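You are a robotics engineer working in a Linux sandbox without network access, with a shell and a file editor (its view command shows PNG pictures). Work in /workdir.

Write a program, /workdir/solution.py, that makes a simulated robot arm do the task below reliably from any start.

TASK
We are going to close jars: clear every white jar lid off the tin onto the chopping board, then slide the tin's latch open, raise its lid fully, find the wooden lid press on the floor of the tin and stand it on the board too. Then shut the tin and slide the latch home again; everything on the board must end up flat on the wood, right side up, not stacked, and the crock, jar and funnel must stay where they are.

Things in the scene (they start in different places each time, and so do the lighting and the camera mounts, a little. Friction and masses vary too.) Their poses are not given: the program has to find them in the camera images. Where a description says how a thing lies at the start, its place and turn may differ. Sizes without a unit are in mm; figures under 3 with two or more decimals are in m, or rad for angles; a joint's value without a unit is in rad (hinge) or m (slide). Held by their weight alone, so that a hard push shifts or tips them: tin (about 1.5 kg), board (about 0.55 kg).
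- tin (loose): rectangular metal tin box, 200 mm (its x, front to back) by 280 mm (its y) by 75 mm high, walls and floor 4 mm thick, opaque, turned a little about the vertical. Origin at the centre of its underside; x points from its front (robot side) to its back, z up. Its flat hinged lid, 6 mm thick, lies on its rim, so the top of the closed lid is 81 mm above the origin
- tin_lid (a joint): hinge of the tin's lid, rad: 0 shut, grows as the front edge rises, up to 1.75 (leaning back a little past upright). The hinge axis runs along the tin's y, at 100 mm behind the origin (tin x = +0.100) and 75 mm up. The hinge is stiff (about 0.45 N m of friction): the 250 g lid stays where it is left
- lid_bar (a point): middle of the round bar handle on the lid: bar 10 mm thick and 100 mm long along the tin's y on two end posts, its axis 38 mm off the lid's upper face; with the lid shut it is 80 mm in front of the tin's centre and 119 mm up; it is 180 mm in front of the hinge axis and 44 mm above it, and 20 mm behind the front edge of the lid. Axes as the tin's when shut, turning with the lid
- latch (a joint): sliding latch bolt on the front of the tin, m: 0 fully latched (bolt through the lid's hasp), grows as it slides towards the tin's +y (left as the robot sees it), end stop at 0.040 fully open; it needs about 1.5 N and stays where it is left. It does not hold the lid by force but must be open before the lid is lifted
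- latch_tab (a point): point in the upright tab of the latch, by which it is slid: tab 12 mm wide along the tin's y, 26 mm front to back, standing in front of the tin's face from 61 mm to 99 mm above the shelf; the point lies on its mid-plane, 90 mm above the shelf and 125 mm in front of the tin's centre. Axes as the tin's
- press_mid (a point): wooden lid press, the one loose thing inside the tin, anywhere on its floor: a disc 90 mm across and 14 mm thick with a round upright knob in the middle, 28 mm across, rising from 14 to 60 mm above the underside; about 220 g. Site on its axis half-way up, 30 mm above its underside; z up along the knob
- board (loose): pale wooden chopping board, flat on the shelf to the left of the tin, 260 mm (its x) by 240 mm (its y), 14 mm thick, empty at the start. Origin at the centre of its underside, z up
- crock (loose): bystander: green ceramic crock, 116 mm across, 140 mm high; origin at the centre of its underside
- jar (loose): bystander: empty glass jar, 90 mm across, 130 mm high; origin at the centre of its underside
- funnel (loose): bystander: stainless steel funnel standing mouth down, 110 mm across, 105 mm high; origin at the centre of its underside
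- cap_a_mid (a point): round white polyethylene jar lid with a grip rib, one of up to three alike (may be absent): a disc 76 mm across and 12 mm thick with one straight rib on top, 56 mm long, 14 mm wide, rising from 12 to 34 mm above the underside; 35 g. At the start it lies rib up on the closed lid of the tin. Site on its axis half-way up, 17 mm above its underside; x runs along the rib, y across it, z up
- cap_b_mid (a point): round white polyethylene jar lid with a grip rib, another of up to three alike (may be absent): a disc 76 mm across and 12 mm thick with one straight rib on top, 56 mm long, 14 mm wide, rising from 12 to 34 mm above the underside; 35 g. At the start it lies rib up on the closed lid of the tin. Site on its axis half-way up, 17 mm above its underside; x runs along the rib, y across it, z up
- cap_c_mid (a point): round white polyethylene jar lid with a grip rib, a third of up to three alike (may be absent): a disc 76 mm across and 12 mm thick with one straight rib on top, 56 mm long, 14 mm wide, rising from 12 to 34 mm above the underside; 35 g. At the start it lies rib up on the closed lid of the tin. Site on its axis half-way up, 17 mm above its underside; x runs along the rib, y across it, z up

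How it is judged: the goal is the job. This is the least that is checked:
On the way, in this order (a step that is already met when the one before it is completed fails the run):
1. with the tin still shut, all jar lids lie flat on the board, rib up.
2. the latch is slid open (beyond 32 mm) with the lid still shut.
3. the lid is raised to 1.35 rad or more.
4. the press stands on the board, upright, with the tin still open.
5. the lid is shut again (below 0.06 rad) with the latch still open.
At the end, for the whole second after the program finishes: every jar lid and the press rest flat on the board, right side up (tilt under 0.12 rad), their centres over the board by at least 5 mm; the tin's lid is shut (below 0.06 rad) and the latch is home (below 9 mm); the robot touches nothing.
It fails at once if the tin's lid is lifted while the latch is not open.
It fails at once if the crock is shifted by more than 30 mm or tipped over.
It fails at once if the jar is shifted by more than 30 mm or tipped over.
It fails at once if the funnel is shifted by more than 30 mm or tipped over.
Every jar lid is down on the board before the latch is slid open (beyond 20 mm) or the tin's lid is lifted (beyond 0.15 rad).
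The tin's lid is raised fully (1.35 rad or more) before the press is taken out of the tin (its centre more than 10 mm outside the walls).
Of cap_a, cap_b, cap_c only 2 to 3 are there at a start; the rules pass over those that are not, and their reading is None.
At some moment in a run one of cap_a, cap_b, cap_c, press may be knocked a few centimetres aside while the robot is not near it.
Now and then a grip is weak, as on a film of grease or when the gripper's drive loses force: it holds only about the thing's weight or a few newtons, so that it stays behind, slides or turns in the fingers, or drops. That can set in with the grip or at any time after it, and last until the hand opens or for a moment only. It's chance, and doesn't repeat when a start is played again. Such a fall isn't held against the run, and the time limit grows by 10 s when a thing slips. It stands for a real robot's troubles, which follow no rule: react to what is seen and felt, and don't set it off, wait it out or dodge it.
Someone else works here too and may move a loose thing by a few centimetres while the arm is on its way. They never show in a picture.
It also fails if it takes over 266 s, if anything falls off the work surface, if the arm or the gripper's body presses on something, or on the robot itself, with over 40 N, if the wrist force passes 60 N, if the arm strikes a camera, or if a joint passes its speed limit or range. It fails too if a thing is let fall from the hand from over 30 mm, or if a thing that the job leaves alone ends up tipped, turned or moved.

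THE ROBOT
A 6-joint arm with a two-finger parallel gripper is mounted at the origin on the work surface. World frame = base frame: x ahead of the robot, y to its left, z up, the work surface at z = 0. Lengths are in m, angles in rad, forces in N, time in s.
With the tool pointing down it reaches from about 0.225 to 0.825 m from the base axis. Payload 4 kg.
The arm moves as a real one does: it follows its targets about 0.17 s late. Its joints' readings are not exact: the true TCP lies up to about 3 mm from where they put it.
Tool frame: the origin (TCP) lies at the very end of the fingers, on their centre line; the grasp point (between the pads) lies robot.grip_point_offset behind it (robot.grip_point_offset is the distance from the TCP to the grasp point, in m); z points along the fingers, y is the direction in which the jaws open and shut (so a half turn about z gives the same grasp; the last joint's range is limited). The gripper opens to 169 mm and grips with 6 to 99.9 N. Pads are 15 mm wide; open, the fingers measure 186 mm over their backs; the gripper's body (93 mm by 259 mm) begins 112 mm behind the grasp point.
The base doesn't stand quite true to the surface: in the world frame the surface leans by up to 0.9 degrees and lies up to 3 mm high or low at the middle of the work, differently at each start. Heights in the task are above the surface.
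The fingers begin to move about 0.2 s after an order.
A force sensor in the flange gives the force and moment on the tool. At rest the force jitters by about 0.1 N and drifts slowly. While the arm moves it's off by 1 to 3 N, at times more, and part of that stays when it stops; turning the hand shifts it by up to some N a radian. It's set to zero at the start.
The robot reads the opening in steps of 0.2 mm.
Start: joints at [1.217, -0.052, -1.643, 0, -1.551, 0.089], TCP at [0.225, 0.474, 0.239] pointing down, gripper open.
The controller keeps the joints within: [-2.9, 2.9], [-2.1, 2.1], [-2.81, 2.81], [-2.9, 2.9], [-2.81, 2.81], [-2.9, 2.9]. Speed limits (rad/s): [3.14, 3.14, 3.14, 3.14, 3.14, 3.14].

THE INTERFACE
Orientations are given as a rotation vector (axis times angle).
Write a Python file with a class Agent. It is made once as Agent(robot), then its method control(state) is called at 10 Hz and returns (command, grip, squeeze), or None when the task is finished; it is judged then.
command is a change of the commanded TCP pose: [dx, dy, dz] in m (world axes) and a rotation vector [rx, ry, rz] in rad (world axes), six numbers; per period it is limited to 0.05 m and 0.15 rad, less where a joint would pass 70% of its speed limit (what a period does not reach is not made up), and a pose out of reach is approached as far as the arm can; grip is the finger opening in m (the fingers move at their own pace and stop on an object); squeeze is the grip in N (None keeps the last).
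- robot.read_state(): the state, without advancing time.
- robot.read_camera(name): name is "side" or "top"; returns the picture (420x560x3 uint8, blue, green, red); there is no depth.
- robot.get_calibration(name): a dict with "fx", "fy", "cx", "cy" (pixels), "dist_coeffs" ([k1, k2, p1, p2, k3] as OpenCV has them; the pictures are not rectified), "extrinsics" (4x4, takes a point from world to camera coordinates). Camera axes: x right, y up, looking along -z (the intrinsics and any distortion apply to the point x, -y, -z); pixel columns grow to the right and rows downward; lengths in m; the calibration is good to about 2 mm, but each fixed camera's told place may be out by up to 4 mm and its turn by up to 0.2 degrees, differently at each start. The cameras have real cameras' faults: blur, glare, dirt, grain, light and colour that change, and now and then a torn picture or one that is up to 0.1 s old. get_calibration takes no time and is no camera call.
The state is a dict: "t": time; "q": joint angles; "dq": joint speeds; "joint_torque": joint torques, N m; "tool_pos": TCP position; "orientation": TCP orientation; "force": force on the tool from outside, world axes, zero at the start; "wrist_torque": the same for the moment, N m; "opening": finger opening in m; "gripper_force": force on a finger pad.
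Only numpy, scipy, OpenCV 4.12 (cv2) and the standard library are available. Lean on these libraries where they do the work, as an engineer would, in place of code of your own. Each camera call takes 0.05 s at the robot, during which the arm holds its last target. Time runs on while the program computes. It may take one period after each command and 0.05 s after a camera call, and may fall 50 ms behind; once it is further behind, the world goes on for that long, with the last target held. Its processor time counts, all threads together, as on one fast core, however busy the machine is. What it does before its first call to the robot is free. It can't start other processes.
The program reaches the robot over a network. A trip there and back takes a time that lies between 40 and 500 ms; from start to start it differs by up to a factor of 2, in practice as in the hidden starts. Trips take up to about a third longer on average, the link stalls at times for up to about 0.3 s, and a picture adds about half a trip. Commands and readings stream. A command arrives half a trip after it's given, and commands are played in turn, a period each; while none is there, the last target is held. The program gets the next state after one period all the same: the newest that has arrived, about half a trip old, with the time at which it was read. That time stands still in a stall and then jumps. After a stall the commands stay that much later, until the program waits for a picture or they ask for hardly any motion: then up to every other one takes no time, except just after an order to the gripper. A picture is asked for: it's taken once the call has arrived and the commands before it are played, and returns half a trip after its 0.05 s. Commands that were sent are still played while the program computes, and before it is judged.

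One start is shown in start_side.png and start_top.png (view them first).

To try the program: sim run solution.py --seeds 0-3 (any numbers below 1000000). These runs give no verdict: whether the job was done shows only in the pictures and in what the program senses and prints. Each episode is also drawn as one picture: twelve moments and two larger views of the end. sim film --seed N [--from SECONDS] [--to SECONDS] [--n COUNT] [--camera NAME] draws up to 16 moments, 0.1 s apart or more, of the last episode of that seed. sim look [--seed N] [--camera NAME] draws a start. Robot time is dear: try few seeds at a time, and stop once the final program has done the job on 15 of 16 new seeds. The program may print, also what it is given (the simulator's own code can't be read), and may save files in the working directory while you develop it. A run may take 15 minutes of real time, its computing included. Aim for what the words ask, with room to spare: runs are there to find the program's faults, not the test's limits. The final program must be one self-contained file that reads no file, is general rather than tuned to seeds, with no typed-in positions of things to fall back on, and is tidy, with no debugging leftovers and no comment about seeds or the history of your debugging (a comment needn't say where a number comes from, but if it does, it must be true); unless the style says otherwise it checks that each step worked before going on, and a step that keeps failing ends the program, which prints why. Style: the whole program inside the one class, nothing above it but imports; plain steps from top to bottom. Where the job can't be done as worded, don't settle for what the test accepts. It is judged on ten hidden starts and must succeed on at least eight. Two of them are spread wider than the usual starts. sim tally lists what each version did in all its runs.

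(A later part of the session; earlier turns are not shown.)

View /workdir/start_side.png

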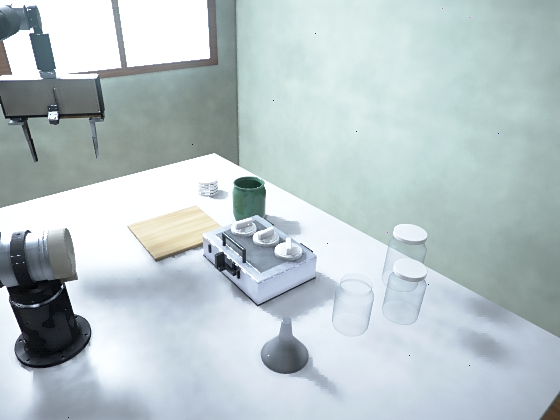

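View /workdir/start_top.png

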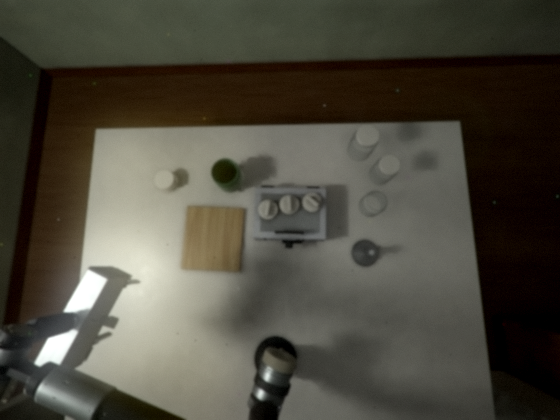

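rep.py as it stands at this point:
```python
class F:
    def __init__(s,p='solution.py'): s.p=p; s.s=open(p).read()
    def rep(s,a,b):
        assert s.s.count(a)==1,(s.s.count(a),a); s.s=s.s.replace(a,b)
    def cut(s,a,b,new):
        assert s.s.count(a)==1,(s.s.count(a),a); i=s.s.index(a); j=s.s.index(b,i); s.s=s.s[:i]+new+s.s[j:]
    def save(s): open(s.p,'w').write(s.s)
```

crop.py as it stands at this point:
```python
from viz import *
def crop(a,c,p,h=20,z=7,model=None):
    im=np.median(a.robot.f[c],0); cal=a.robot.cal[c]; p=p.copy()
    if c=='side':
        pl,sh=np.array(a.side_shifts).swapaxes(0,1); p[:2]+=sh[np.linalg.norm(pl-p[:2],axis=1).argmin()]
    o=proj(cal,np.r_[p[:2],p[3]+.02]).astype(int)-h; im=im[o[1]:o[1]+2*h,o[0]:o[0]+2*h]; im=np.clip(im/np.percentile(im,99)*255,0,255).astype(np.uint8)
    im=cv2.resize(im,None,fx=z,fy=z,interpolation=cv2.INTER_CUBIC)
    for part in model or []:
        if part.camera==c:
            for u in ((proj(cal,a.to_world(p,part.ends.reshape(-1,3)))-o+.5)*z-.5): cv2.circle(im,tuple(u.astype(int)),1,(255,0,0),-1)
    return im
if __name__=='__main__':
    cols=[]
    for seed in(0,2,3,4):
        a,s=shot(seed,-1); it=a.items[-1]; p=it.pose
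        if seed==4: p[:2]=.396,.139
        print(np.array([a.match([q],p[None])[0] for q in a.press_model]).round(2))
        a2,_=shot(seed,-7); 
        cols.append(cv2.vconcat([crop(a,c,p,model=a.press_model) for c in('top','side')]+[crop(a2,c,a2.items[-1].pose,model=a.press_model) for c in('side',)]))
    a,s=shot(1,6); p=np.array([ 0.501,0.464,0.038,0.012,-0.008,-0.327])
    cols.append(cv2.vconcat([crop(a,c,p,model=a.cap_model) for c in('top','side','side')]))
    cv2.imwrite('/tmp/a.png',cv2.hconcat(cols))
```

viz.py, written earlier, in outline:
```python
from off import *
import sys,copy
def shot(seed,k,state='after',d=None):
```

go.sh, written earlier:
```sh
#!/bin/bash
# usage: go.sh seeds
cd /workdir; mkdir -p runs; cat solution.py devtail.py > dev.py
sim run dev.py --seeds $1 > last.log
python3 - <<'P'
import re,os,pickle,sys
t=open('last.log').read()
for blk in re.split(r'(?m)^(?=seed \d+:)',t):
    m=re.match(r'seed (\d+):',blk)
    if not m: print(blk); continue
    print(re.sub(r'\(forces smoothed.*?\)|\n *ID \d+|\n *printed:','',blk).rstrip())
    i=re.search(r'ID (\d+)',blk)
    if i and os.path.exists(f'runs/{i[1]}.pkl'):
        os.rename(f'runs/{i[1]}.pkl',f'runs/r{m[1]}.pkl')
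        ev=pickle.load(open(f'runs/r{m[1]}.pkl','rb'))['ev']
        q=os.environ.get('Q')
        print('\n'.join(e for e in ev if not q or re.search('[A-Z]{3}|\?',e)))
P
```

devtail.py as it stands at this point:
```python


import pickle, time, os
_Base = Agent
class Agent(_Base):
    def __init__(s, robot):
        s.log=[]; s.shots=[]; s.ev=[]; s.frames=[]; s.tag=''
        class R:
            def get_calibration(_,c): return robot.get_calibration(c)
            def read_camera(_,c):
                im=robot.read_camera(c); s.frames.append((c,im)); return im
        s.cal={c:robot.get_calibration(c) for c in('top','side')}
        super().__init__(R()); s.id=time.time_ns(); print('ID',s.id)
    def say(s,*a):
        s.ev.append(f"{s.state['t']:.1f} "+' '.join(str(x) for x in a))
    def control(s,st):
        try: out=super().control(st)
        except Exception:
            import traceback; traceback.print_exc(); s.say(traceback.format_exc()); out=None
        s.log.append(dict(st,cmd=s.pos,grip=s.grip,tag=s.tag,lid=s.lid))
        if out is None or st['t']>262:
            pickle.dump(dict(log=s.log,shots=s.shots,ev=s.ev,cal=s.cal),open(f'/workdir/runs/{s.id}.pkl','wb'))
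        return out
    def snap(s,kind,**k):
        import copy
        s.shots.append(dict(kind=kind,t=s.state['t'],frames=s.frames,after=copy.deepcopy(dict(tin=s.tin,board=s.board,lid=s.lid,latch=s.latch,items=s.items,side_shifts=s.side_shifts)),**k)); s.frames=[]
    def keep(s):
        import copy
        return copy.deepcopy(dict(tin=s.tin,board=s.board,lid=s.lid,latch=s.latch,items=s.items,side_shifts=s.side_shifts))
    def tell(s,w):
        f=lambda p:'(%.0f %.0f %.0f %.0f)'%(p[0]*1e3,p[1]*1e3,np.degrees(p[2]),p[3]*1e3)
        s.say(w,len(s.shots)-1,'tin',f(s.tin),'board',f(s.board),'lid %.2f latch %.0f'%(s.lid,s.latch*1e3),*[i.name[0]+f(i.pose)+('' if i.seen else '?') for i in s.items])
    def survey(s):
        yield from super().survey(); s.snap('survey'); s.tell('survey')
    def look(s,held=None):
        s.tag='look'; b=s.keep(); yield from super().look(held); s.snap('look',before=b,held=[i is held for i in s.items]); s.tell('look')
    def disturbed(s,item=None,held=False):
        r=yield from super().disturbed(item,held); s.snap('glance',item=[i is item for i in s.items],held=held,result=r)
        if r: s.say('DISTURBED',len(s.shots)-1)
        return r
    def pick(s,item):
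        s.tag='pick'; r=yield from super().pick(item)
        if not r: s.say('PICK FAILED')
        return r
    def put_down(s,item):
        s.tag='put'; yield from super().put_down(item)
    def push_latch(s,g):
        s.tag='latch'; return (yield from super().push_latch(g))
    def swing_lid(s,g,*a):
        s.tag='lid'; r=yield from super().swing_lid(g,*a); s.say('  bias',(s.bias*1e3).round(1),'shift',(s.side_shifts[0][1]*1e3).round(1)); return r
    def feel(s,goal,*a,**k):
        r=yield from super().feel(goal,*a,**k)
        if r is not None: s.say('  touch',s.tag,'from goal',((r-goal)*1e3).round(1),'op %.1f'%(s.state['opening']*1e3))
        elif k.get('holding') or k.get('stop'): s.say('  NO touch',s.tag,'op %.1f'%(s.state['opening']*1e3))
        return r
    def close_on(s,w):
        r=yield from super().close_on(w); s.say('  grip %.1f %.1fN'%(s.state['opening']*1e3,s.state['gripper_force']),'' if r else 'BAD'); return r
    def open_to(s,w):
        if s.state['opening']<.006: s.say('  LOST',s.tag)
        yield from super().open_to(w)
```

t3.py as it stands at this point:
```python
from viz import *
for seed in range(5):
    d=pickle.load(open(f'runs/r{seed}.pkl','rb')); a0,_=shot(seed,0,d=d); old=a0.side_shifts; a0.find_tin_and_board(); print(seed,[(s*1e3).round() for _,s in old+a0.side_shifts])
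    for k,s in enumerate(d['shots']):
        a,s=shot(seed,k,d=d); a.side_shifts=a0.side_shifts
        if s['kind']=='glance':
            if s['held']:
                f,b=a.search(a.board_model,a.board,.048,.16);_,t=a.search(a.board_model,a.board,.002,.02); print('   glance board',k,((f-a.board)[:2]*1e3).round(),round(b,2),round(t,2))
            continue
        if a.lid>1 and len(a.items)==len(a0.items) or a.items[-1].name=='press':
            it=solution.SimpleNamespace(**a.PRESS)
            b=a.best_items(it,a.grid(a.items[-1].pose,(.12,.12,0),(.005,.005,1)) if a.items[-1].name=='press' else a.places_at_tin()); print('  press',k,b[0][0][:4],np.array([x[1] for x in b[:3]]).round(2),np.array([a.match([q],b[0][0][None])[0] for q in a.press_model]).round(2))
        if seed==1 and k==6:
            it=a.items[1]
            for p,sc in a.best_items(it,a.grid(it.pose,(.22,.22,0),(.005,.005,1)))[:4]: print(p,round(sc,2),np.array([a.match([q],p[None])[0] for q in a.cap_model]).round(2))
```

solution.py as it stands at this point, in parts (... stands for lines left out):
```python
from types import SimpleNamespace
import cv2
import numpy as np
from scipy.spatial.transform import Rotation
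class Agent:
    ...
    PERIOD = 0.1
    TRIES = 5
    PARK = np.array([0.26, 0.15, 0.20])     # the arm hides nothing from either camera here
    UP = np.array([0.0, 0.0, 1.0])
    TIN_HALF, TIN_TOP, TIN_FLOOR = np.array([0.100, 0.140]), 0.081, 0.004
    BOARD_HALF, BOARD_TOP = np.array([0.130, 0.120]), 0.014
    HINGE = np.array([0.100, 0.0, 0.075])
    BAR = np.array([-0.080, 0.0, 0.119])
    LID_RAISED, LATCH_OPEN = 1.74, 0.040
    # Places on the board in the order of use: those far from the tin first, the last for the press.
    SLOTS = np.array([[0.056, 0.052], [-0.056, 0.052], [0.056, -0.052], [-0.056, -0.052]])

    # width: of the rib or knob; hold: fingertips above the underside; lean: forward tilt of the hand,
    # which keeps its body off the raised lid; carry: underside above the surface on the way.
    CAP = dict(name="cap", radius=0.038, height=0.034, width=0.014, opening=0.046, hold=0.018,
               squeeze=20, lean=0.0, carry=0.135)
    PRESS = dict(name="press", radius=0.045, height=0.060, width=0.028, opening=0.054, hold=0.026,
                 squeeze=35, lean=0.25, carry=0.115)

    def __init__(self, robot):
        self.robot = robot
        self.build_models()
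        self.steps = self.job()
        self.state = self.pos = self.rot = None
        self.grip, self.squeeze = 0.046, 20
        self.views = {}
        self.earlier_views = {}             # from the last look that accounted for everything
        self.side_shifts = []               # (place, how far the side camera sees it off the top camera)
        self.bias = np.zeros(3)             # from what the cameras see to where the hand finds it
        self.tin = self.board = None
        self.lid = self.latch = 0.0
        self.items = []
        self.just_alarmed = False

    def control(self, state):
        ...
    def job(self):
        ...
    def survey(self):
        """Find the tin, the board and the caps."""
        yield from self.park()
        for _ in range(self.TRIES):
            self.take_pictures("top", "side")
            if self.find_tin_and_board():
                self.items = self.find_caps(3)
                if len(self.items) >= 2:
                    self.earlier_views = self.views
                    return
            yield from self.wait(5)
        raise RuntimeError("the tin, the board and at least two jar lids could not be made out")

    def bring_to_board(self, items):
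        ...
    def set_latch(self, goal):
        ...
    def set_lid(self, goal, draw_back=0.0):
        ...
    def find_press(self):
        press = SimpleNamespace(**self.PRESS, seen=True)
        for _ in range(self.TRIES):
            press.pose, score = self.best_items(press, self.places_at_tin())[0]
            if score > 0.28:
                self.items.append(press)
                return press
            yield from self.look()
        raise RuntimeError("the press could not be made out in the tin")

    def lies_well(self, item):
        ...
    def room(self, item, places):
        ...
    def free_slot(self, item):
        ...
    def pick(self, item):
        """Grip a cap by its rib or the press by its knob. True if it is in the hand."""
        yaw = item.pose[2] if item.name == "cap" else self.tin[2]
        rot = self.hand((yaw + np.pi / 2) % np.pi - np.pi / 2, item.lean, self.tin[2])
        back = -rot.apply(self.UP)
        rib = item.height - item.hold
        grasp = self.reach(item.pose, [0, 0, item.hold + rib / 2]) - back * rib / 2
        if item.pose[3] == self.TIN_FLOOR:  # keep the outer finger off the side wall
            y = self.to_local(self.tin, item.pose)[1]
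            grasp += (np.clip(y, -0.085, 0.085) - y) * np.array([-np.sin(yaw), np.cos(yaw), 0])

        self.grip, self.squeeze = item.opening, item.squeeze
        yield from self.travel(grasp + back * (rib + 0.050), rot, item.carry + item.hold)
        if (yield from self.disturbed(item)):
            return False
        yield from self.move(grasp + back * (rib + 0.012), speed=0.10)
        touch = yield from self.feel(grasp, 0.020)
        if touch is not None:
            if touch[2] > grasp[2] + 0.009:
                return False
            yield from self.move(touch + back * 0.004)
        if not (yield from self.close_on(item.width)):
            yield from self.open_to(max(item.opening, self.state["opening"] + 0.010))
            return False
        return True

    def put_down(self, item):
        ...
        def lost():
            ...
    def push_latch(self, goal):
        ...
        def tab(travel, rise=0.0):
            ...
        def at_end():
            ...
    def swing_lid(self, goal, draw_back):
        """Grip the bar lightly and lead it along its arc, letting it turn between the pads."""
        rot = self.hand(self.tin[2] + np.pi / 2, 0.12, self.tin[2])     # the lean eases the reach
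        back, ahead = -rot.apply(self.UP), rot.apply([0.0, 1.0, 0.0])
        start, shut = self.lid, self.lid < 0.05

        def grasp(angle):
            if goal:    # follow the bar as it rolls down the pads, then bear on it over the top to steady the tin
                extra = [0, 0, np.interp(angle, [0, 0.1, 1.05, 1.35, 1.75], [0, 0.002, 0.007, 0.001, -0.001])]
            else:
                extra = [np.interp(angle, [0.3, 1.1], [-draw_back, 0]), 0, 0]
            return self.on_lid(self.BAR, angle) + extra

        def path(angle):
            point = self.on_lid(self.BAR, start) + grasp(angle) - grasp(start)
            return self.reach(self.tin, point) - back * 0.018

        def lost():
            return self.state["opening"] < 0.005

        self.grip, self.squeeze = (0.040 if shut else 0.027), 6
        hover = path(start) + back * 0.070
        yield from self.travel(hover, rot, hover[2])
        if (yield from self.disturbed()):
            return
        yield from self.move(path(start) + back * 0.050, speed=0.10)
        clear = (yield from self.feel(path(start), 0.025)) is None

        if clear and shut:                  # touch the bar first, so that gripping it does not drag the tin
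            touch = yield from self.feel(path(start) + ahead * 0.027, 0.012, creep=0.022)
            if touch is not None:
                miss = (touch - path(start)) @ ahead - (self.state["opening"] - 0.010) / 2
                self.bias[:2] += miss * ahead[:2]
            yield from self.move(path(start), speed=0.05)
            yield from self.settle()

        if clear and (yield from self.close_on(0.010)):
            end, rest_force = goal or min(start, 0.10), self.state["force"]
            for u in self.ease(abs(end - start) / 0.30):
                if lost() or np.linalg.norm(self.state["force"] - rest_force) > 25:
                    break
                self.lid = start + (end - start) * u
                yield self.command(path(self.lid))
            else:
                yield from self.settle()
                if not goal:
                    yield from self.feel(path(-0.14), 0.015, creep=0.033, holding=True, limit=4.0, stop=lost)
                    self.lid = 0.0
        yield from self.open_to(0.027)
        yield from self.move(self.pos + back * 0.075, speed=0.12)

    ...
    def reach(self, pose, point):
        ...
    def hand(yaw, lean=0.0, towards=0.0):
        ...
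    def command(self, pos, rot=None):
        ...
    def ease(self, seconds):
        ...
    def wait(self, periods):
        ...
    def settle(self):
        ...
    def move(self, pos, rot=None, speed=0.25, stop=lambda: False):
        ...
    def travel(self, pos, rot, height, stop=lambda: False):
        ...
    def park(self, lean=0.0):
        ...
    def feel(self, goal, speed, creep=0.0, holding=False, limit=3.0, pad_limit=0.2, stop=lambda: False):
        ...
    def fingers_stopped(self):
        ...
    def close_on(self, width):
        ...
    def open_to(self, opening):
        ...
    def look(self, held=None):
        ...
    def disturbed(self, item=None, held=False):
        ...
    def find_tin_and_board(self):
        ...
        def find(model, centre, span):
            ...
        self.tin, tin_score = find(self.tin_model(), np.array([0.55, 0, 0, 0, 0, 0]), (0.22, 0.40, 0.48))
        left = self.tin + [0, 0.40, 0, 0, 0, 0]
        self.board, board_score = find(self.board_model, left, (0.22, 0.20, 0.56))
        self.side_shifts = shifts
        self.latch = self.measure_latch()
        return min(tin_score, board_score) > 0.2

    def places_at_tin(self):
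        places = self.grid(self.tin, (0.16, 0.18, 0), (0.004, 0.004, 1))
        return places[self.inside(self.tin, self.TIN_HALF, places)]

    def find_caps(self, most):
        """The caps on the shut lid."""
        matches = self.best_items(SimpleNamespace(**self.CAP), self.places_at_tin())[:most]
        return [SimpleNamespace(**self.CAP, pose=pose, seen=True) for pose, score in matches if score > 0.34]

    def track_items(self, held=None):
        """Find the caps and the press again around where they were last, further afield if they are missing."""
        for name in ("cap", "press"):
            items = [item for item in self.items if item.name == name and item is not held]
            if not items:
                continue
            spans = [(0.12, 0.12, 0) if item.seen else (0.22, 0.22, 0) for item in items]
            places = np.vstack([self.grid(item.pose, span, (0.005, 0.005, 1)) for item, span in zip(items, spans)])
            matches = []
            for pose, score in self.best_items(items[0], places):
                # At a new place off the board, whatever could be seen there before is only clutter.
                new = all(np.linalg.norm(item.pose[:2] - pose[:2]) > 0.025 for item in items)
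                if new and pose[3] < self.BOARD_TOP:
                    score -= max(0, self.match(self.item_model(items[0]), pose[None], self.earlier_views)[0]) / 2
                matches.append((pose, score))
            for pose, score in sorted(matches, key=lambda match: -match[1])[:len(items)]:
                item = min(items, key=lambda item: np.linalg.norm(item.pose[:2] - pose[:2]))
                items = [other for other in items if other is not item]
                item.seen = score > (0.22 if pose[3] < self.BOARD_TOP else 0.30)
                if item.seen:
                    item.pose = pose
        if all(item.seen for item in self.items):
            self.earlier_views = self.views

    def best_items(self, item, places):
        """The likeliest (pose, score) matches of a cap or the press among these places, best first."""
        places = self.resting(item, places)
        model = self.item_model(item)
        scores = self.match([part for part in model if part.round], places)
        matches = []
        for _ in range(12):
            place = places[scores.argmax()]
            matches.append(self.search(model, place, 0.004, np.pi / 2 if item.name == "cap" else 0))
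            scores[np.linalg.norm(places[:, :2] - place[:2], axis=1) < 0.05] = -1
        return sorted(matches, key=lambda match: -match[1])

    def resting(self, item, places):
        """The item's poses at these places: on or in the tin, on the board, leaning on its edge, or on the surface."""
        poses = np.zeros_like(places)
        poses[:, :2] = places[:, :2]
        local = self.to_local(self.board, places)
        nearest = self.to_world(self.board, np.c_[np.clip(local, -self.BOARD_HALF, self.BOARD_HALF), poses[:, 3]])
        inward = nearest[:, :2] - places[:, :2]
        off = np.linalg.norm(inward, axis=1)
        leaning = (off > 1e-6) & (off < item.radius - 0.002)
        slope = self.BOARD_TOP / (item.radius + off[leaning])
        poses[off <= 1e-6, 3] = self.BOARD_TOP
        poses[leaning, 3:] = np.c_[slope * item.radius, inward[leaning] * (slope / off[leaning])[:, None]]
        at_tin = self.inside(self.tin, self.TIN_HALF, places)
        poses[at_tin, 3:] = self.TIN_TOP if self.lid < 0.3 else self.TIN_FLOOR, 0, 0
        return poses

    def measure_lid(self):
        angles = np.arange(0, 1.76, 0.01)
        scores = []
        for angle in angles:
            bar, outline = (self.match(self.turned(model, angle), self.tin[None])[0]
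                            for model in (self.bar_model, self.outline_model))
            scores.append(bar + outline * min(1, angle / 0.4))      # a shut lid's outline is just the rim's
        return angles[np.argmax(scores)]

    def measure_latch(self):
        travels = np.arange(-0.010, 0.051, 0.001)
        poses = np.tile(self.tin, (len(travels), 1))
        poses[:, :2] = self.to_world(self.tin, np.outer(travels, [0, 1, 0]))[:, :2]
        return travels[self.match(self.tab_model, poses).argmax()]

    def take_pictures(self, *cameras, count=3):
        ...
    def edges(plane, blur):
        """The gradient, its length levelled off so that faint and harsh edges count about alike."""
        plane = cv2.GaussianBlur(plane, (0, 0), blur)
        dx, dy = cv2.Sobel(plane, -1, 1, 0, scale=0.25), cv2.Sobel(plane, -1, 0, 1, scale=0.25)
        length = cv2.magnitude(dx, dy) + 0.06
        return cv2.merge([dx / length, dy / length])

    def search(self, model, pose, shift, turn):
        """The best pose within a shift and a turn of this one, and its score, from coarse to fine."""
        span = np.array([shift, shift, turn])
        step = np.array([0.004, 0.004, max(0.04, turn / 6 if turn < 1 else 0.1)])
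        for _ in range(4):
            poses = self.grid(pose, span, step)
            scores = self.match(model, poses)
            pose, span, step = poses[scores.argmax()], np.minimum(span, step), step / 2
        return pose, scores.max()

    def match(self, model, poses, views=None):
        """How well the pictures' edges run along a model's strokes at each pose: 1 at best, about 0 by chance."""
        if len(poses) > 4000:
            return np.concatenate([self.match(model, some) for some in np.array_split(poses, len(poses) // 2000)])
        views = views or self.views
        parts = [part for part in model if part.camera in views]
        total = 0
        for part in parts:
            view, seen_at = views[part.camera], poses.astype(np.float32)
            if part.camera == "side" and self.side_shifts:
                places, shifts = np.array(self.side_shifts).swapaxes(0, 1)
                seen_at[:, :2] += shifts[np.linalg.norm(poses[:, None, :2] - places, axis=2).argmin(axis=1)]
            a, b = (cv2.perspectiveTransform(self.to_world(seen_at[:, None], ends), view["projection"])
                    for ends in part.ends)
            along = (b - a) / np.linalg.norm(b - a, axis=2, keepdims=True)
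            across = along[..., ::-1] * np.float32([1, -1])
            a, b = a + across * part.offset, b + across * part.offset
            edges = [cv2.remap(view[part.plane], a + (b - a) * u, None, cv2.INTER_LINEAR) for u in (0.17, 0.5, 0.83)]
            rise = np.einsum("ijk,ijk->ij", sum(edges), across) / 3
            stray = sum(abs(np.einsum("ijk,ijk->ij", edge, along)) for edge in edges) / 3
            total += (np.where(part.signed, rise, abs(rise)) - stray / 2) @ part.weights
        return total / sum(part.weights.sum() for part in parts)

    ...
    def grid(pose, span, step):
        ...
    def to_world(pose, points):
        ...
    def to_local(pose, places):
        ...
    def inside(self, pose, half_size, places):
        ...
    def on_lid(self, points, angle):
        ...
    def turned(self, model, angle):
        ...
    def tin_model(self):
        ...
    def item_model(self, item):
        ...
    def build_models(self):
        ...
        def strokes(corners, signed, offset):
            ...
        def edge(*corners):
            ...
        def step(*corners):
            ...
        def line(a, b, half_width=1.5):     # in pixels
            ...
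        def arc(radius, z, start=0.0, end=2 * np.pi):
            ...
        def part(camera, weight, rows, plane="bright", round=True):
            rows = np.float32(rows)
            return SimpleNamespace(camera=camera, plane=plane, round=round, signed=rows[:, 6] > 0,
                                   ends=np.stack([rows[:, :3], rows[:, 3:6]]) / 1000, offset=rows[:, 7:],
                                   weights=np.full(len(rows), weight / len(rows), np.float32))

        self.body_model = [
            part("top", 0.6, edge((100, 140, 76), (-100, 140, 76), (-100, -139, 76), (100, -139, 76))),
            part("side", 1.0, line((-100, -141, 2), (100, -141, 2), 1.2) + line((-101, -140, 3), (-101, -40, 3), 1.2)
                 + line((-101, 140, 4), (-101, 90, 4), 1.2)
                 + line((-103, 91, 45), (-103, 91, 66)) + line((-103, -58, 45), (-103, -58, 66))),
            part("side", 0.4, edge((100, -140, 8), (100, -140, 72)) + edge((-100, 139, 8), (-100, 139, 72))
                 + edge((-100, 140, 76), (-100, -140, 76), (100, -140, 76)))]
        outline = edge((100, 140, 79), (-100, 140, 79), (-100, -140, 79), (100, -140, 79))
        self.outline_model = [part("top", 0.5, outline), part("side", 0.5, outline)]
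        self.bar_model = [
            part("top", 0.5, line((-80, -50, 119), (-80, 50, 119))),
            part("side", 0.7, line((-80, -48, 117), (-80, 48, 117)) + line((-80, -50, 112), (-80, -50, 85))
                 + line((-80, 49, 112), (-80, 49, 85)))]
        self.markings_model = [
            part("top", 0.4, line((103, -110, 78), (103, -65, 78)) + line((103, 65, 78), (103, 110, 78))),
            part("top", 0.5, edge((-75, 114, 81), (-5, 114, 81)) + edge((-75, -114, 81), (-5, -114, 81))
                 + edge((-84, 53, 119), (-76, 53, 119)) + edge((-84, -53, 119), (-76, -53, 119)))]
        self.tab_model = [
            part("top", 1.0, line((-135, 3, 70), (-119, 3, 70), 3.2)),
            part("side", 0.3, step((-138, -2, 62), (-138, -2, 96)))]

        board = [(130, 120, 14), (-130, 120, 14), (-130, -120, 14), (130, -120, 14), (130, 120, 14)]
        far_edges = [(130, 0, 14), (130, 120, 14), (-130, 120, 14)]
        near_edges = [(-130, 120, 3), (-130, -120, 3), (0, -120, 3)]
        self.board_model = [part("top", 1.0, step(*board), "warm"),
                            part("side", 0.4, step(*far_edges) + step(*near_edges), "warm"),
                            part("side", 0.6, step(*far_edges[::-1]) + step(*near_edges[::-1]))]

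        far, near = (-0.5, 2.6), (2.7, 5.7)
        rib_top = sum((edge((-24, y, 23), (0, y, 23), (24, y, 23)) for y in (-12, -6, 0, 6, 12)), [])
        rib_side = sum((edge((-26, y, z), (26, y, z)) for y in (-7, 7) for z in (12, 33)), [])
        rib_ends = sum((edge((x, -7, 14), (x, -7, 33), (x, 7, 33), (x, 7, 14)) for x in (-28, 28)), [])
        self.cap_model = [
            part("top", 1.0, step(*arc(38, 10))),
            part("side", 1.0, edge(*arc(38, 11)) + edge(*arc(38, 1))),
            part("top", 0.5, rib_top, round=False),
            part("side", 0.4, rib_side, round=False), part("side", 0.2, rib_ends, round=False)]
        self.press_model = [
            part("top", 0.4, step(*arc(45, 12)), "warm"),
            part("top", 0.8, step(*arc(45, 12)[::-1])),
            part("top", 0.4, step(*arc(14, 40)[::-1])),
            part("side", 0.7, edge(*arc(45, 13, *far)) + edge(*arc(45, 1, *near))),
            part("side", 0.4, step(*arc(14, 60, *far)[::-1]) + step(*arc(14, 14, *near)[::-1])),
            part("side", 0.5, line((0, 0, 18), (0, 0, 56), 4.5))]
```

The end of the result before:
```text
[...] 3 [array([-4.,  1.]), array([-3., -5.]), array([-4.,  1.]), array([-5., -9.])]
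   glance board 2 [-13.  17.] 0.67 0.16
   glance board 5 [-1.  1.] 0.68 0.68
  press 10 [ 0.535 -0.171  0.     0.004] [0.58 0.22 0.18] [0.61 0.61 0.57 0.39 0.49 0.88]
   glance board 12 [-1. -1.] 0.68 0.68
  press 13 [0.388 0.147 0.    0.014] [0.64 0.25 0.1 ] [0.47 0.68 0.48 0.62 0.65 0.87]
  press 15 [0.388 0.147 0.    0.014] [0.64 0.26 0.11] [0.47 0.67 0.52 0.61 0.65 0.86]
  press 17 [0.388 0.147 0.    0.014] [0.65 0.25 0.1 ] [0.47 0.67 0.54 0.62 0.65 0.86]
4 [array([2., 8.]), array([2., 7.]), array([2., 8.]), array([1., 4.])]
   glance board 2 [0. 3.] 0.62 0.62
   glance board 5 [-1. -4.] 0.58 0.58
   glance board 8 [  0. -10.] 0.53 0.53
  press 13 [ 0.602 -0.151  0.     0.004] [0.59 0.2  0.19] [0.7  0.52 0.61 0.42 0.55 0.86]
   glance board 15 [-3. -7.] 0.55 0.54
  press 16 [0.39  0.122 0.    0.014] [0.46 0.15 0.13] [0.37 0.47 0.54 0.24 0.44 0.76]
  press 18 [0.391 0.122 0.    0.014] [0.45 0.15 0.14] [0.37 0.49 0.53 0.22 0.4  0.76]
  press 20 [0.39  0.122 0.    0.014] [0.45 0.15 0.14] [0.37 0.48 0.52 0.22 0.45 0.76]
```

```bash
cd /workdir; python3 - <<'E'
from rep import F
f=F()
f.rep("""part("top", 0.8, step(*arc(45, 12)[::-1])),""","""part("top", 0.6, step(*arc(45, 12)[::-1])),""")
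f.rep("""part("side", 0.7, edge(*arc(45, 13, *far)) + edge(*arc(45, 1, *near))),""","""part("side", 1.0, edge(*arc(45, 14)) + edge(*arc(45, 1, *near))),""")
f.rep("""part("side", 0.4, step(*arc(14, 60""","""part("side", 0.6, step(*arc(14, 60""")
f.save()
E
python3 t3.py | grep press
cat > oddtail.py <<'E'

_Dev = Agent
class Agent(_Dev):
    """recovery test: the first put-downs go to odd places, and the program is not told"""
    def job(s):
        yield from s.survey()
        s.rng=np.random.default_rng(int(s.tin[0]*1e4)); s.odd=4; s.TRIES=8
        yield from s.bring_to_board(s.items[:1])
    def free_slot(s,item):
        p=super().free_slot(item); s.told=None
        if s.odd:
            k=s.odd; d=[0,.014,.06,.025,.05][k]; side=s.rng.integers(2); t=s.rng.uniform(-.08,.08)
            loc=np.array([t,.12+d,0]) if side else np.array([-.13-d,t,0])
            s.told=s.to_world(s.board,np.clip(loc,-.056,.056))[:2]
            p[:2]=s.to_world(s.board,loc)[:2]; p[3]=.014 if d<.04 else .004; s.say('ODD at',(p[:2]*1e3).round(),d)
            s.turn=s.rng.uniform(-1.2,1.2)
        return p
    def hand(s,yaw,lean=0.,towards=0.):
        if s.tag=='put' and s.odd: yaw+=s.rng.uniform(-1.2,1.2)
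        return _Base.hand(yaw,lean,towards)
    def put_down(s,item):
        yield from super().put_down(item)
        if s.told is not None: item.pose[:2]=s.told; s.odd-=1
E
sed -i 's/cat solution.py devtail.py > dev.py/cat solution.py devtail.py $X > dev.py/' go.sh; for s in 5 8 11 26; do X=oddtail.py ./go.sh $s-$s; done
```

```text
  press 10 [0.591 0.064 0.    0.004] [0.5  0.25 0.14] [0.33 0.33 0.01 0.55 0.8  0.79]
  press 13 [0.44  0.319 0.    0.014] [0.52 0.27 0.16] [0.06 0.41 0.36 0.6  0.69 0.78]
  press 15 [0.44  0.319 0.    0.014] [0.52 0.27 0.15] [0.04 0.41 0.37 0.59 0.69 0.79]
  press 17 [0.44  0.319 0.    0.014] [0.52 0.27 0.15] [0.05 0.41 0.36 0.59 0.69 0.79]
  press 10 [ 0.56  -0.057  0.     0.004] [0.4  0.17 0.16] [0.65 0.4  0.33 0.27 0.15 0.77]
  press 13 [0.499 0.189 0.    0.014] [0.51 0.24 0.14] [0.52 0.64 0.45 0.47 0.37 0.63]
  press 15 [0.499 0.189 0.    0.014] [0.51 0.24 0.12] [0.54 0.64 0.45 0.47 0.38 0.63]
  press 17 [0.498 0.188 0.    0.014] [0.52 0.24 0.11] [0.58 0.67 0.44 0.46 0.36 0.63]
  press 10 [ 0.535 -0.172  0.     0.004] [0.55 0.21 0.17] [0.57 0.59 0.58 0.36 0.54 0.88]
  press 13 [0.388 0.148 0.    0.014] [0.63 0.26 0.13] [0.47 0.68 0.47 0.59 0.65 0.86]
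  press 15 [0.388 0.148 0.    0.014] [0.63 0.28 0.13] [0.47 0.67 0.51 0.59 0.64 0.86]
  press 17 [0.388 0.148 0.    0.014] [0.63 0.27 0.13] [0.47 0.68 0.52 0.6  0.64 0.85]
  press 13 [ 0.602 -0.152  0.     0.004] [0.57 0.23 0.19] [0.68 0.54 0.6  0.4  0.6  0.83]
  press 16 [0.39  0.122 0.    0.014] [0.47 0.16 0.15] [0.37 0.47 0.54 0.36 0.44 0.77]
  press 18 [0.39  0.122 0.    0.014] [0.46 0.18 0.16] [0.37 0.49 0.52 0.32 0.41 0.78]
  press 20 [0.39  0.122 0.    0.014] [0.47 0.16 0.15] [0.37 0.48 0.51 0.35 0.45 0.76]

seed 5: ran (98.56 s, 3.42 s of it while the program computed)
  peaks : {'wrist_N': 13.16, 'joint_speed': 0.47}; upsets: ['press knocked at 46.5 s']
    Done.
seed 5 drawn, picture: /workdir/pics/film_40_5.png
1 run
2.0 survey 0 tin (576 -114 -3 0) board (464 210 -5 0) lid 0.00 latch 1 c(610 -77 66 81) c(598 -200 -74 81)
10.4   grip 13.8 20.0N 
10.4 ODD at [289. 288.] 0.05
18.6   touch put from goal [ 2.1 -0.6 14.2] op 13.8
23.7 look 3 tin (576 -114 -3 0) board (464 210 -4 0) lid 0.00 latch 1 c(292 292 16 0) c(598 -200 -75 81)
29.9   grip 14.0 19.8N 
29.9 ODD at [539. 350.] 0.025
36.7   touch put from goal [-0.  -0.1 17.7] op 13.8
42.6 look 6 tin (576 -114 -3 0) board (464 210 -4 0) lid 0.00 latch 1 c(540 348 -18 9) c(598 -200 -77 81)
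48.5   touch pick from goal [-0.8 -0.6  2.1] op 46.0
49.5   grip 15.3 18.4N 
49.5 ODD at [273. 201.] 0.06
56.6   touch put from goal [ 0.1 -1.1 16.8] op 14.7
61.5 look 9 tin (576 -114 -3 0) board (464 210 -4 0) lid 0.00 latch 1 c(285 207 22 0) c(598 -200 -71 81)
67.5   grip 14.0 19.7N 
67.5 ODD at [316. 156.] 0.014
74.6   touch put from goal [-0.3 -0.3 10.3] op 14.0
79.5 look 12 tin (576 -114 -3 0) board (464 209 -4 0) lid 0.00 latch 1 c(309 157 13 9) c(598 -200 -74 81)
85.3   grip 14.4 18.8N 
91.5   touch put from goal [-0.   0.3 20.1] op 13.8
97.2 look 15 tin (576 -114 -3 0) board (463 209 -5 0) lid 0.00 latch 1 c(524 260 -14 14) c(598 -200 -74 81)

seed 8: ran (118.92 s, 4.65 s of it while the program computed)
  peaks : {'wrist_N': 8.71, 'joint_speed': 0.34}; upsets: ['press knocked at 13.0 s', 'board was moved 16 mm at 13.4 s']
    Done.
seed 8 drawn, picture: /workdir/pics/film_41_8.png
1 run
2.1 survey 0 tin (612 -90 4 0) board (567 222 -1 0) lid 0.00 latch -0 c(638 -174 -13 81) c(622 -14 59 81)
11.0   grip 13.8 19.8N 
11.0 ODD at [610. 391.] 0.05
18.2   touch put from goal [ 2.4 -0.  21.5] op 13.8
24.7 look 3 tin (612 -90 4 0) board (576 237 -0 0) lid 0.00 latch 1 c(610 388 -29 7) c(622 -14 61 81)
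32.2   grip 15.3 19.4N 
32.2 ODD at [639. 382.] 0.025
39.8   touch put from goal [ 0.2 -0.1  7.2] op 15.1
46.2 look 6 tin (612 -90 4 0) board (576 235 -1 0) lid 0.00 latch 1 c(640 376 -31 9) c(622 -14 61 81)
49.7 DISTURBED 7
49.7 PICK FAILED
54.7 look 8 tin (612 -90 4 0) board (576 235 -1 0) lid 0.00 latch 1 c(640 376 -31 9) c(623 -14 61 81)
61.3   grip 16.2 18.0N 
61.3 ODD at [386. 255.] 0.06
69.0   touch put from goal [ 0.4  0.3 16.1] op 14.7
74.5 look 11 tin (612 -90 4 0) board (576 234 -1 0) lid 0.00 latch 1 c(520 253 -31 9)? c(622 -14 61 81)
76.7 look 12 tin (612 -90 4 0) board (576 234 -1 0) lid 0.00 latch 1 c(389 258 47 0) c(622 -14 61 81)
83.3   grip 14.4 18.8N 
83.3 ODD at [432. 239.] 0.014
92.3   touch put from goal [ 0.1  0.  11.7] op 14.4
98.0 look 15 tin (612 -90 4 0) board (576 234 -1 0) lid 0.00 latch 1 c(436 245 -52 11) c(623 -14 61 81)
104.7   grip 15.5 19.0N 
111.4   touch put from goal [ 0.6  0.2 18. ] op 14.4
117.5 look 18 tin (612 -90 4 0) board (577 236 -0 0) lid 0.00 latch -0 c(636 284 -10 14) c(623 -13 59 81)

seed 11: ran (80.21 s, 5.74 s of it while the program computed)
  peaks : {'wrist_N': 12.73, 'joint_speed': 0.33}; upsets: ['press knocked at 19.3 s']
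    Stopped: a cap could not be found.
seed 11 drawn, picture: /workdir/pics/film_42_11.png
1 run
2.1 survey 0 tin (528 -158 -7 0) board (453 207 -3 0) lid 0.00 latch 1 c(524 -174 -29 81) c(582 -74 -4 81)
10.2   grip 13.8 19.8N 
10.2 ODD at [273. 204.] 0.05
19.5   touch put from goal [1.9 0.4 4.9] op 13.8
24.7 look 3 tin (528 -158 -6 0) board (453 206 -3 0) lid 0.00 latch 2 c(397 197 -29 81)? c(582 -77 -1 81)
26.7 look 4 tin (528 -158 -6 0) board (453 206 -3 0) lid 0.00 latch 2 c(273 205 42 0) c(582 -77 -1 81)
33.2   grip 13.8 19.9N 
33.2 ODD at [440. 352.] 0.025
40.8   touch put from goal [-1.1  0.5 11.8] op 13.8
46.4 look 7 tin (528 -158 -6 0) board (453 206 -3 0) lid 0.00 latch 2 c(440 350 47 8) c(582 -77 -1 81)
53.1   grip 14.4 19.5N 
53.1 ODD at [457. 386.] 0.06
61.3   touch put from goal [-0.6 -0.1 14. ] op 14.2
67.1 look 10 tin (528 -158 -6 0) board (453 206 -3 0) lid 0.00 latch 2 c(450 262 47 8)? c(582 -77 -1 81)
69.0 look 11 tin (528 -158 -6 0) board (453 206 -3 0) lid 0.00 latch 2 c(450 262 47 8)? c(582 -77 -1 81)
71.0 look 12 tin (528 -158 -6 0) board (453 206 -3 0) lid 0.00 latch 2 c(450 262 47 8)? c(582 -77 -1 81)
73.0 look 13 tin (528 -158 -6 0) board (453 206 -3 0) lid 0.00 latch 2 c(450 262 47 8)? c(582 -77 3 81)
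74.9 look 14 tin (528 -158 -6 0) board (453 206 -3 0) lid 0.00 latch 2 c(450 262 47 8)? c(582 -77 -1 81)
76.9 look 15 tin (528 -158 -6 0) board (453 206 -3 0) lid 0.00 latch 2 c(450 262 47 8)? c(582 -77 3 81)
78.8 look 16 tin (528 -158 -6 0) board (453 206 -3 0) lid 0.00 latch 2 c(450 262 47 8)? c(582 -77 -1 81)

seed 26: stopped at 66.55 s: the force at the wrist passed 60 N (66.55 s, 2.32 s of it while the program computed)
  peaks : {'wrist_N': 61.89, 'joint_speed': 0.48}; upsets: ['cap_a knocked at 45.2 s']
seed 26 drawn, picture: /workdir/pics/film_43_26.png
1 run
```

```bash
cd /workdir; cat last.log; sim film --seed 26 --from 58 --to 66.6 --n 12; cat > t4.py <<'E'
from crop import *
a,s=shot(11,11); a.earlier_views=shot(11,7)[0].views; it=a.items[0]
for p,sc in a.best_items(it,a.grid(it.pose,(.22,.22,0),(.005,.005,1)))[:6]: print(p,round(sc,2),np.array([a.match([q],p[None])[0] for q in a.cap_model]).round(2),a.match(a.cap_model,p[None],a.earlier_views))
p,sc=a.search(a.cap_model,np.array([.457,.386,0,0,0,0]),.012,np.pi/2);print(p,sc,np.array([a.match([q],p[None])[0] for q in a.cap_model]).round(2))
cv2.imwrite('/tmp/a.png',cv2.hconcat([crop(a,c,p,30,8,model=a.cap_model) for c in('top','side')]))
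E
python3 t4.py
```

View /tmp/a.png

View /workdir/pics/film_43_26.png

```text
seed 26: stopped at 66.55 s: the force at the wrist passed 60 N (66.55 s, 2.32 s of it while the program computed)
  peaks (forces smoothed over 0.04 s; joint_speed as a share of its limit): {'wrist_N': 61.89, 'joint_speed': 0.48}; upsets: ['cap_a knocked at 45.2 s']
  printed:
    ID 1799215590929540247
seed 26 drawn, picture: /workdir/pics/film_43_26.png
1 run
picture: /workdir/pics/part_0_26.png
[ 0.459  0.037 -1.6    0.     0.     0.   ] 0.22 [0.27 0.28 0.09 0.12 0.25] [0.23]
[0.354 0.05  0.1   0.    0.    0.   ] 0.19 [ 0.23  0.21 -0.01  0.38 -0.06] [0.122]
[ 0.484  0.123 -0.113  0.014  0.     0.   ] 0.18 [ 0.11  0.27  0.13  0.31 -0.04] [0.15]
[ 0.514  0.042 -1.238  0.     0.     0.   ] 0.18 [0.21 0.23 0.05 0.06 0.32] [0.158]
[0.281 0.161 1.575 0.    0.    0.   ] 0.18 [0.22 0.14 0.27 0.1  0.04] [0.18]
[0.661 0.114 1.275 0.    0.    0.   ] 0.17 [0.09 0.12 0.29 0.35 0.17] [0.171]
[ 0.454  0.385 -0.725  0.     0.     0.   ] 0.24622923 [-0.14  0.4   0.42  0.53  0.39]
```

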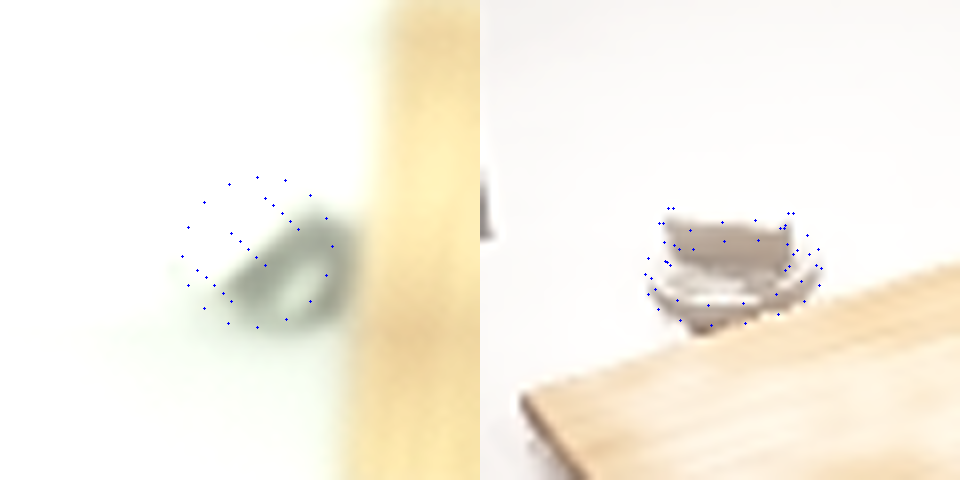

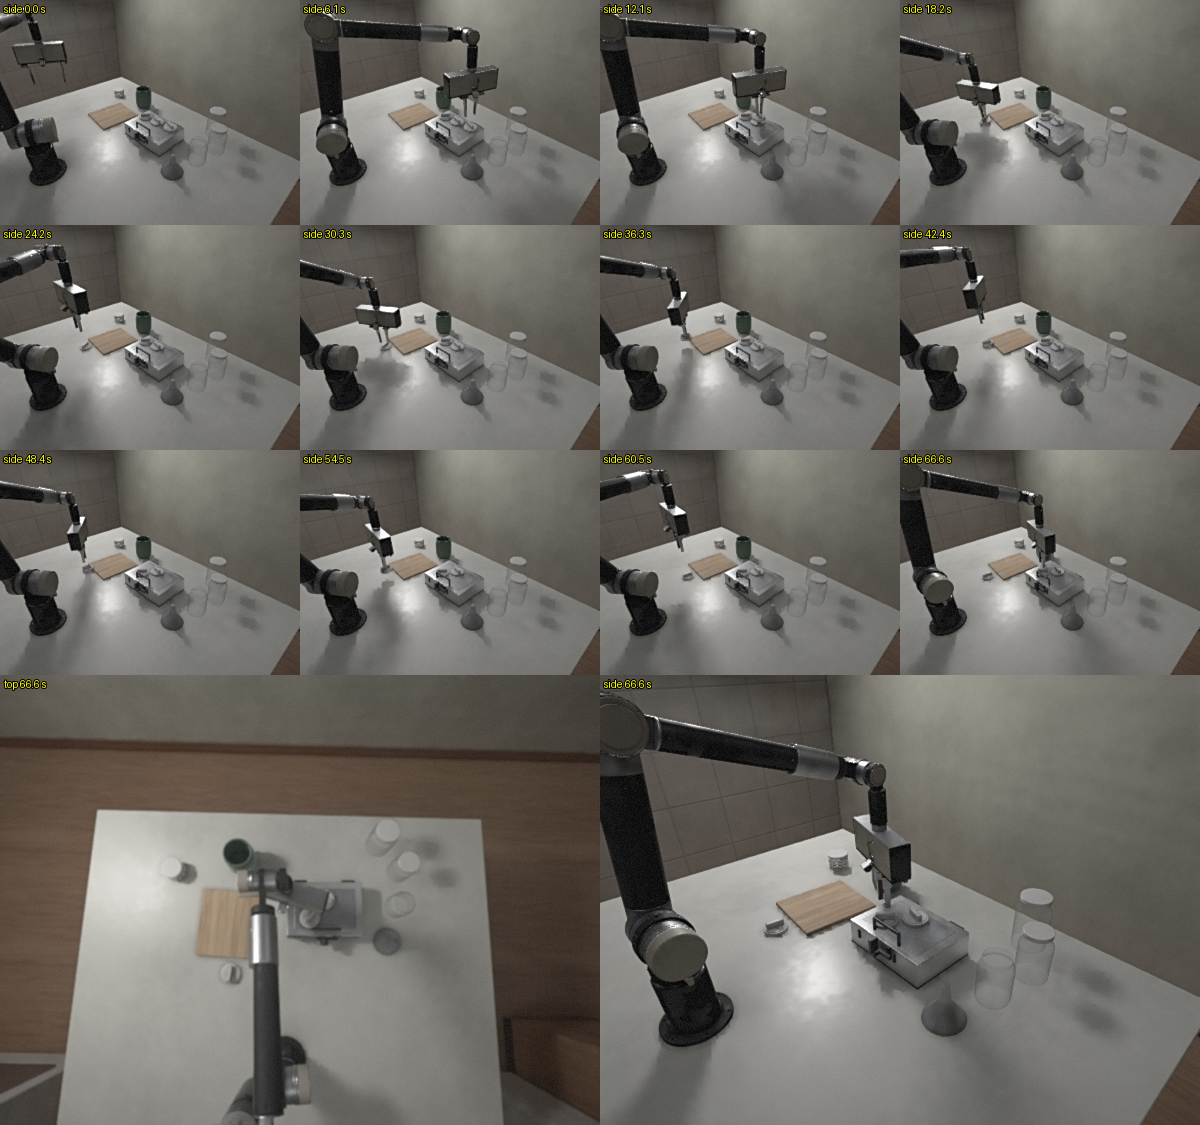

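```bash
cd /workdir; python3 - <<'E'
from rep import F
f=F()
f.rep("""        self.earlier_views = {}             # from the last look that accounted for everything
""","""        self.background = {}                # the last views with nothing lying beside the tin and the board
""")
f.rep("self.earlier_views = self.views\n                    return","self.background = self.views\n                    return")
f.rep("self.best_items(press, self.places_at_tin())[0]","self.best_items(press, self.places_at_tin())[0]")
f.rep("            if score > 0.28:\n","            if score > 0.30:\n")
f.cut("    def places_at_tin","    def measure_lid",'''    def find_caps(self, most):
        """The caps on the shut lid."""
        matches = self.best_items(SimpleNamespace(**self.CAP), self.places_at_tin())[:most]
        return [SimpleNamespace(**self.CAP, pose=pose, seen=True) for pose, score in matches if score > 0.34]

    def track_items(self, held=None):
        """Find the caps and the press again: at the tin or on the board, else beside where they were last."""
        on_board = self.places_on(self.board, self.BOARD_HALF, self.BOARD_TOP)
        missing = []
        for name in ("cap", "press"):
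            items = [item for item in self.items if item.name == name and item is not held]
            if items:
                at_tin = self.places_at_tin() if name == "cap" or self.lid > 0.3 else on_board[:0]
                matches = self.best_items(items[0], np.vstack([at_tin, on_board]))
                for pose in [pose for pose, score in matches[:len(items)] if score > 0.32]:
                    item = min(items, key=lambda item: np.linalg.norm(item.pose[:2] - pose[:2]))
                    item.pose, item.seen = pose, True
                    items = [other for other in items if other is not item]
                missing += items
        for item in missing:
            pose, score = self.find_stray(item)
            item.seen = score > 0.17
            if item.seen:
                item.pose = pose
        if not missing:
            self.background = self.views

    def find_stray(self, item):
        """White on white is faint, so count only the edges that the background does not have."""
        news = {camera: dict(view, **{plane: view[plane] - self.background[camera][plane]
                                      for plane in ("bright", "warm")}) for camera, view in self.views.items()}
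        model = self.stray_cap_model if item.name == "cap" else self.press_model
        matches = [(pose, min(score, self.match(model, pose[None])[0]))
                   for pose, score in self.best_items(item, self.places_beside(item), model, news)]
        return max(matches, key=lambda match: match[1])

    def best_items(self, item, places, model=None, views=None):
        """The likeliest (pose, score) matches of a cap or the press among these places, best first."""
        model = model or self.item_model(item)
        scores = self.match([part for part in model if part.round], places, views)
        matches = []
        for _ in range(10):
            place = places[scores.argmax()]
            matches.append(self.search(model, place, 0.004, np.pi / 2 if item.name == "cap" else 0, views))
            scores[np.linalg.norm(places[:, :2] - place[:2], axis=1) < 0.05] = -1
        return sorted(matches, key=lambda match: -match[1])

    def places_on(self, pose, half_size, height):
        places = self.grid(np.r_[pose[:2], 0, height, 0, 0], (0.18, 0.18, 0), (0.004, 0.004, 1))
        return places[self.inside(pose, half_size, places)]

    def places_at_tin(self):
        return self.places_on(self.tin, self.TIN_HALF, self.TIN_TOP if self.lid < 0.3 else self.TIN_FLOOR)

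    def places_beside(self, item):
        """Free places around the item's last one: on the work surface, or leaning on the board's edge."""
        places = self.grid(np.r_[item.pose[:2], 0, 0, 0, 0], (0.20, 0.20, 0), (0.004, 0.004, 1))
        places = places[~self.inside(self.board, self.BOARD_HALF + 0.001, places)
                        & ~self.inside(self.tin, self.TIN_HALF + item.radius - 0.010, places)
                        & (self.room(item, places) > -0.020)]
        on_edge = np.clip(self.to_local(self.board, places), -self.BOARD_HALF, self.BOARD_HALF)
        inward = self.to_world(self.board, np.c_[on_edge, places[:, 3]])[:, :2] - places[:, :2]
        off = np.linalg.norm(inward, axis=1, keepdims=True)
        slope = np.where(off < item.radius, self.BOARD_TOP / (item.radius + off), 0)
        places[:, 3:] = np.c_[slope * item.radius, slope * inward / off]
        return places

''')
f.rep("def search(self, model, pose, shift, turn):","def search(self, model, pose, shift, turn, views=None):")
f.rep("""            scores = self.match(model, poses)
            pose, span""","""            scores = self.match(model, poses, views)
            pose, span""")
f.rep("""            return np.concatenate([self.match(model, some) for some in np.array_split(poses, len(poses) // 2000)])""",
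"""            batches = np.array_split(poses, len(poses) // 2000)
            return np.concatenate([self.match(model, batch, views) for batch in batches])""")
f.rep("""        self.press_model = [""","""        self.stray_cap_model = [part("top", 1.2, edge(*arc(38, 8)))] + self.cap_model[1:]
        self.press_model = [""")
f.rep("opening=0.046, hold=0.018","opening=0.042, hold=0.018")
f.cut("        yield from self.travel(grasp + back * (rib + 0.050)","        touch = yield from self.feel(grasp, 0.020)",'''        height = item.carry + item.hold
        if item.pose[3] in (self.TIN_TOP, self.TIN_FLOOR):
            yield from self.travel(grasp + back * (rib + 0.050), rot, height)
            if (yield from self.disturbed(item)):
                return False
            yield from self.move(grasp + back * (rib + 0.012), speed=0.10)
        else:                               # anything may be in the way of a stray thing: feel all the way down
            yield from self.travel(grasp + back * (height - grasp[2]), rot, height)
''')
f.rep("hover = path(start) + back * 0.070","hover = path(start) + back * 0.080")
f.rep("self.pos + back * 0.075","self.pos + back * 0.085")
f.save()
d=F('devtail.py'); d.rep("if out is None or st['t']>262:","if out is None or st['t']>262 or np.linalg.norm(st['force'])>25:"); d.save()
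E
cat > t5.py <<'E'
from viz import *
import re,sys
for seed in sys.argv[1:]:
    d=pickle.load(open(f'runs/r{seed}.pkl','rb')); a0,_=shot(seed,0,d=d)
    odd=[(float(e.split()[0]),np.array(re.findall(r'[-\d.]+',e.split('[')[1])[:2],float)/1e3) for e in d['ev'] if 'ODD' in e]
    if seed=='1': odd=[(0,np.array([.5,.466]))]
    done=set()
    for k,s in enumerate(d['shots']):
        if s['kind']!='look': continue
        a,s=shot(seed,k,d=d); a.background=a0.views
        it=a.items[1 if seed=='1' else 0]; tr=[p for t,p in odd if t<s['t']][-1]
        if tuple(tr) in done or seed=='1' and k<6: continue
        done.add(tuple(tr))
        on=a.best_items(it,np.vstack([a.places_at_tin(),a.places_on(a.board,a.BOARD_HALF,a.BOARD_TOP)]))
        it.pose[:2]=tr+[.05,-.08]
        news={c:dict(v,**{p:v[p]-a.background[c][p] for p in('bright','warm')}) for c,v in a.views.items()}
        t=time.process_time(); m=a.best_items(it,a.places_beside(it),a.stray_cap_model,news); t=time.process_time()-t
        m=sorted([(p,sc,a.match(a.stray_cap_model,p[None])[0]) for p,sc in m],key=lambda x:-min(x[1:]))
        print(seed,k,'on',np.array([x[1] for x in on[:4]]).round(2),'%.1fs'%t,' | '.join('%s %.2f %.2f'%(((p[:2]-tr)*1e3).round(),s1,s2) for p,s1,s2 in m[:3]),np.array([a.match([q],m[0][0][None],news)[0] for q in a.stray_cap_model]).round(2))
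E
python3 t5.py 1 5 8 11
```

```text
1 6 on [0.26 0.23 0.21 0.19] 0.1s [ 4. 32.] 0.31 0.26 | [-128.   56.] 0.26 0.27 | [-143.    0.] 0.25 0.18 [0.39 0.25 0.31 0.32 0.15]
5 3 on [0.45 0.19 0.19 0.18] 0.1s [ 13. -10.] 0.38 0.34 | [ 5. 42.] 0.18 0.23 | [-130.  -54.] 0.20 0.18 [0.33 0.39 0.48 0.48 0.05]
5 6 on [0.45 0.22 0.18 0.18] 0.1s [ -7. -16.] 0.53 0.48 | [ 9. 23.] 0.36 0.32 | [-39.   7.] 0.19 0.17 [0.48 0.54 0.74 0.54 0.32]
5 9 on [0.45 0.19 0.18 0.16] 0.1s [  0. -19.] 0.28 0.28 | [-81. 112.] 0.30 0.20 | [-130.  124.] 0.19 0.20 [0.18 0.32 0.3  0.47 0.18]
5 12 on [0.45 0.2  0.19 0.16] 0.1s [-18. -15.] 0.43 0.33 | [-27.  37.] 0.20 0.21 | [-84. -55.] 0.18 0.12 [ 0.51  0.49  0.3   0.43 -0.04]
8 3 on [0.49 0.27 0.23 0.22] 0.1s [-10. -24.] 0.57 0.47 | [ 9. 20.] 0.36 0.33 | [  54. -272.] 0.25 0.26 [0.62 0.6  0.45 0.58 0.45]
8 6 on [0.49 0.28 0.23 0.22] 0.1s [-10. -28.] 0.57 0.46 | [25. 29.] 0.28 0.34 | [ 59. -65.] 0.21 0.22 [0.59 0.65 0.5  0.58 0.23]
8 11 on [0.48 0.23 0.21 0.21] 0.1s [  7. -13.] 0.48 0.38 | [  96. -177.] 0.24 0.20 | [ 139. -177.] 0.19 0.21 [0.56 0.43 0.51 0.42 0.3 ]
8 15 on [0.48 0.22 0.22 0.21] 0.1s [ -2. -19.] 0.39 0.32 | [ 9. 21.] 0.29 0.21 | [  49. -160.] 0.25 0.20 [0.47 0.34 0.38 0.32 0.41]
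11 3 on [0.42 0.23 0.19 0.17] 0.1s [ -3. -17.] 0.35 0.27 | [ -73. -106.] 0.21 0.14 | [-24. -86.] 0.15 0.09 [0.36 0.4  0.3  0.3  0.28]
11 7 on [0.43 0.19 0.19 0.17] 0.1s [ -6. -20.] 0.34 0.26 | [-57. -31.] 0.18 0.18 | [-8. 35.] 0.17 0.15 [0.29 0.33 0.48 0.34 0.33]
11 10 on [0.44 0.21 0.21 0.19] 0.1s [-10. -16.] 0.52 0.40 | [-48. -41.] 0.21 0.20 | [17. 27.] 0.17 0.16 [0.52 0.54 0.44 0.51 0.64]
```

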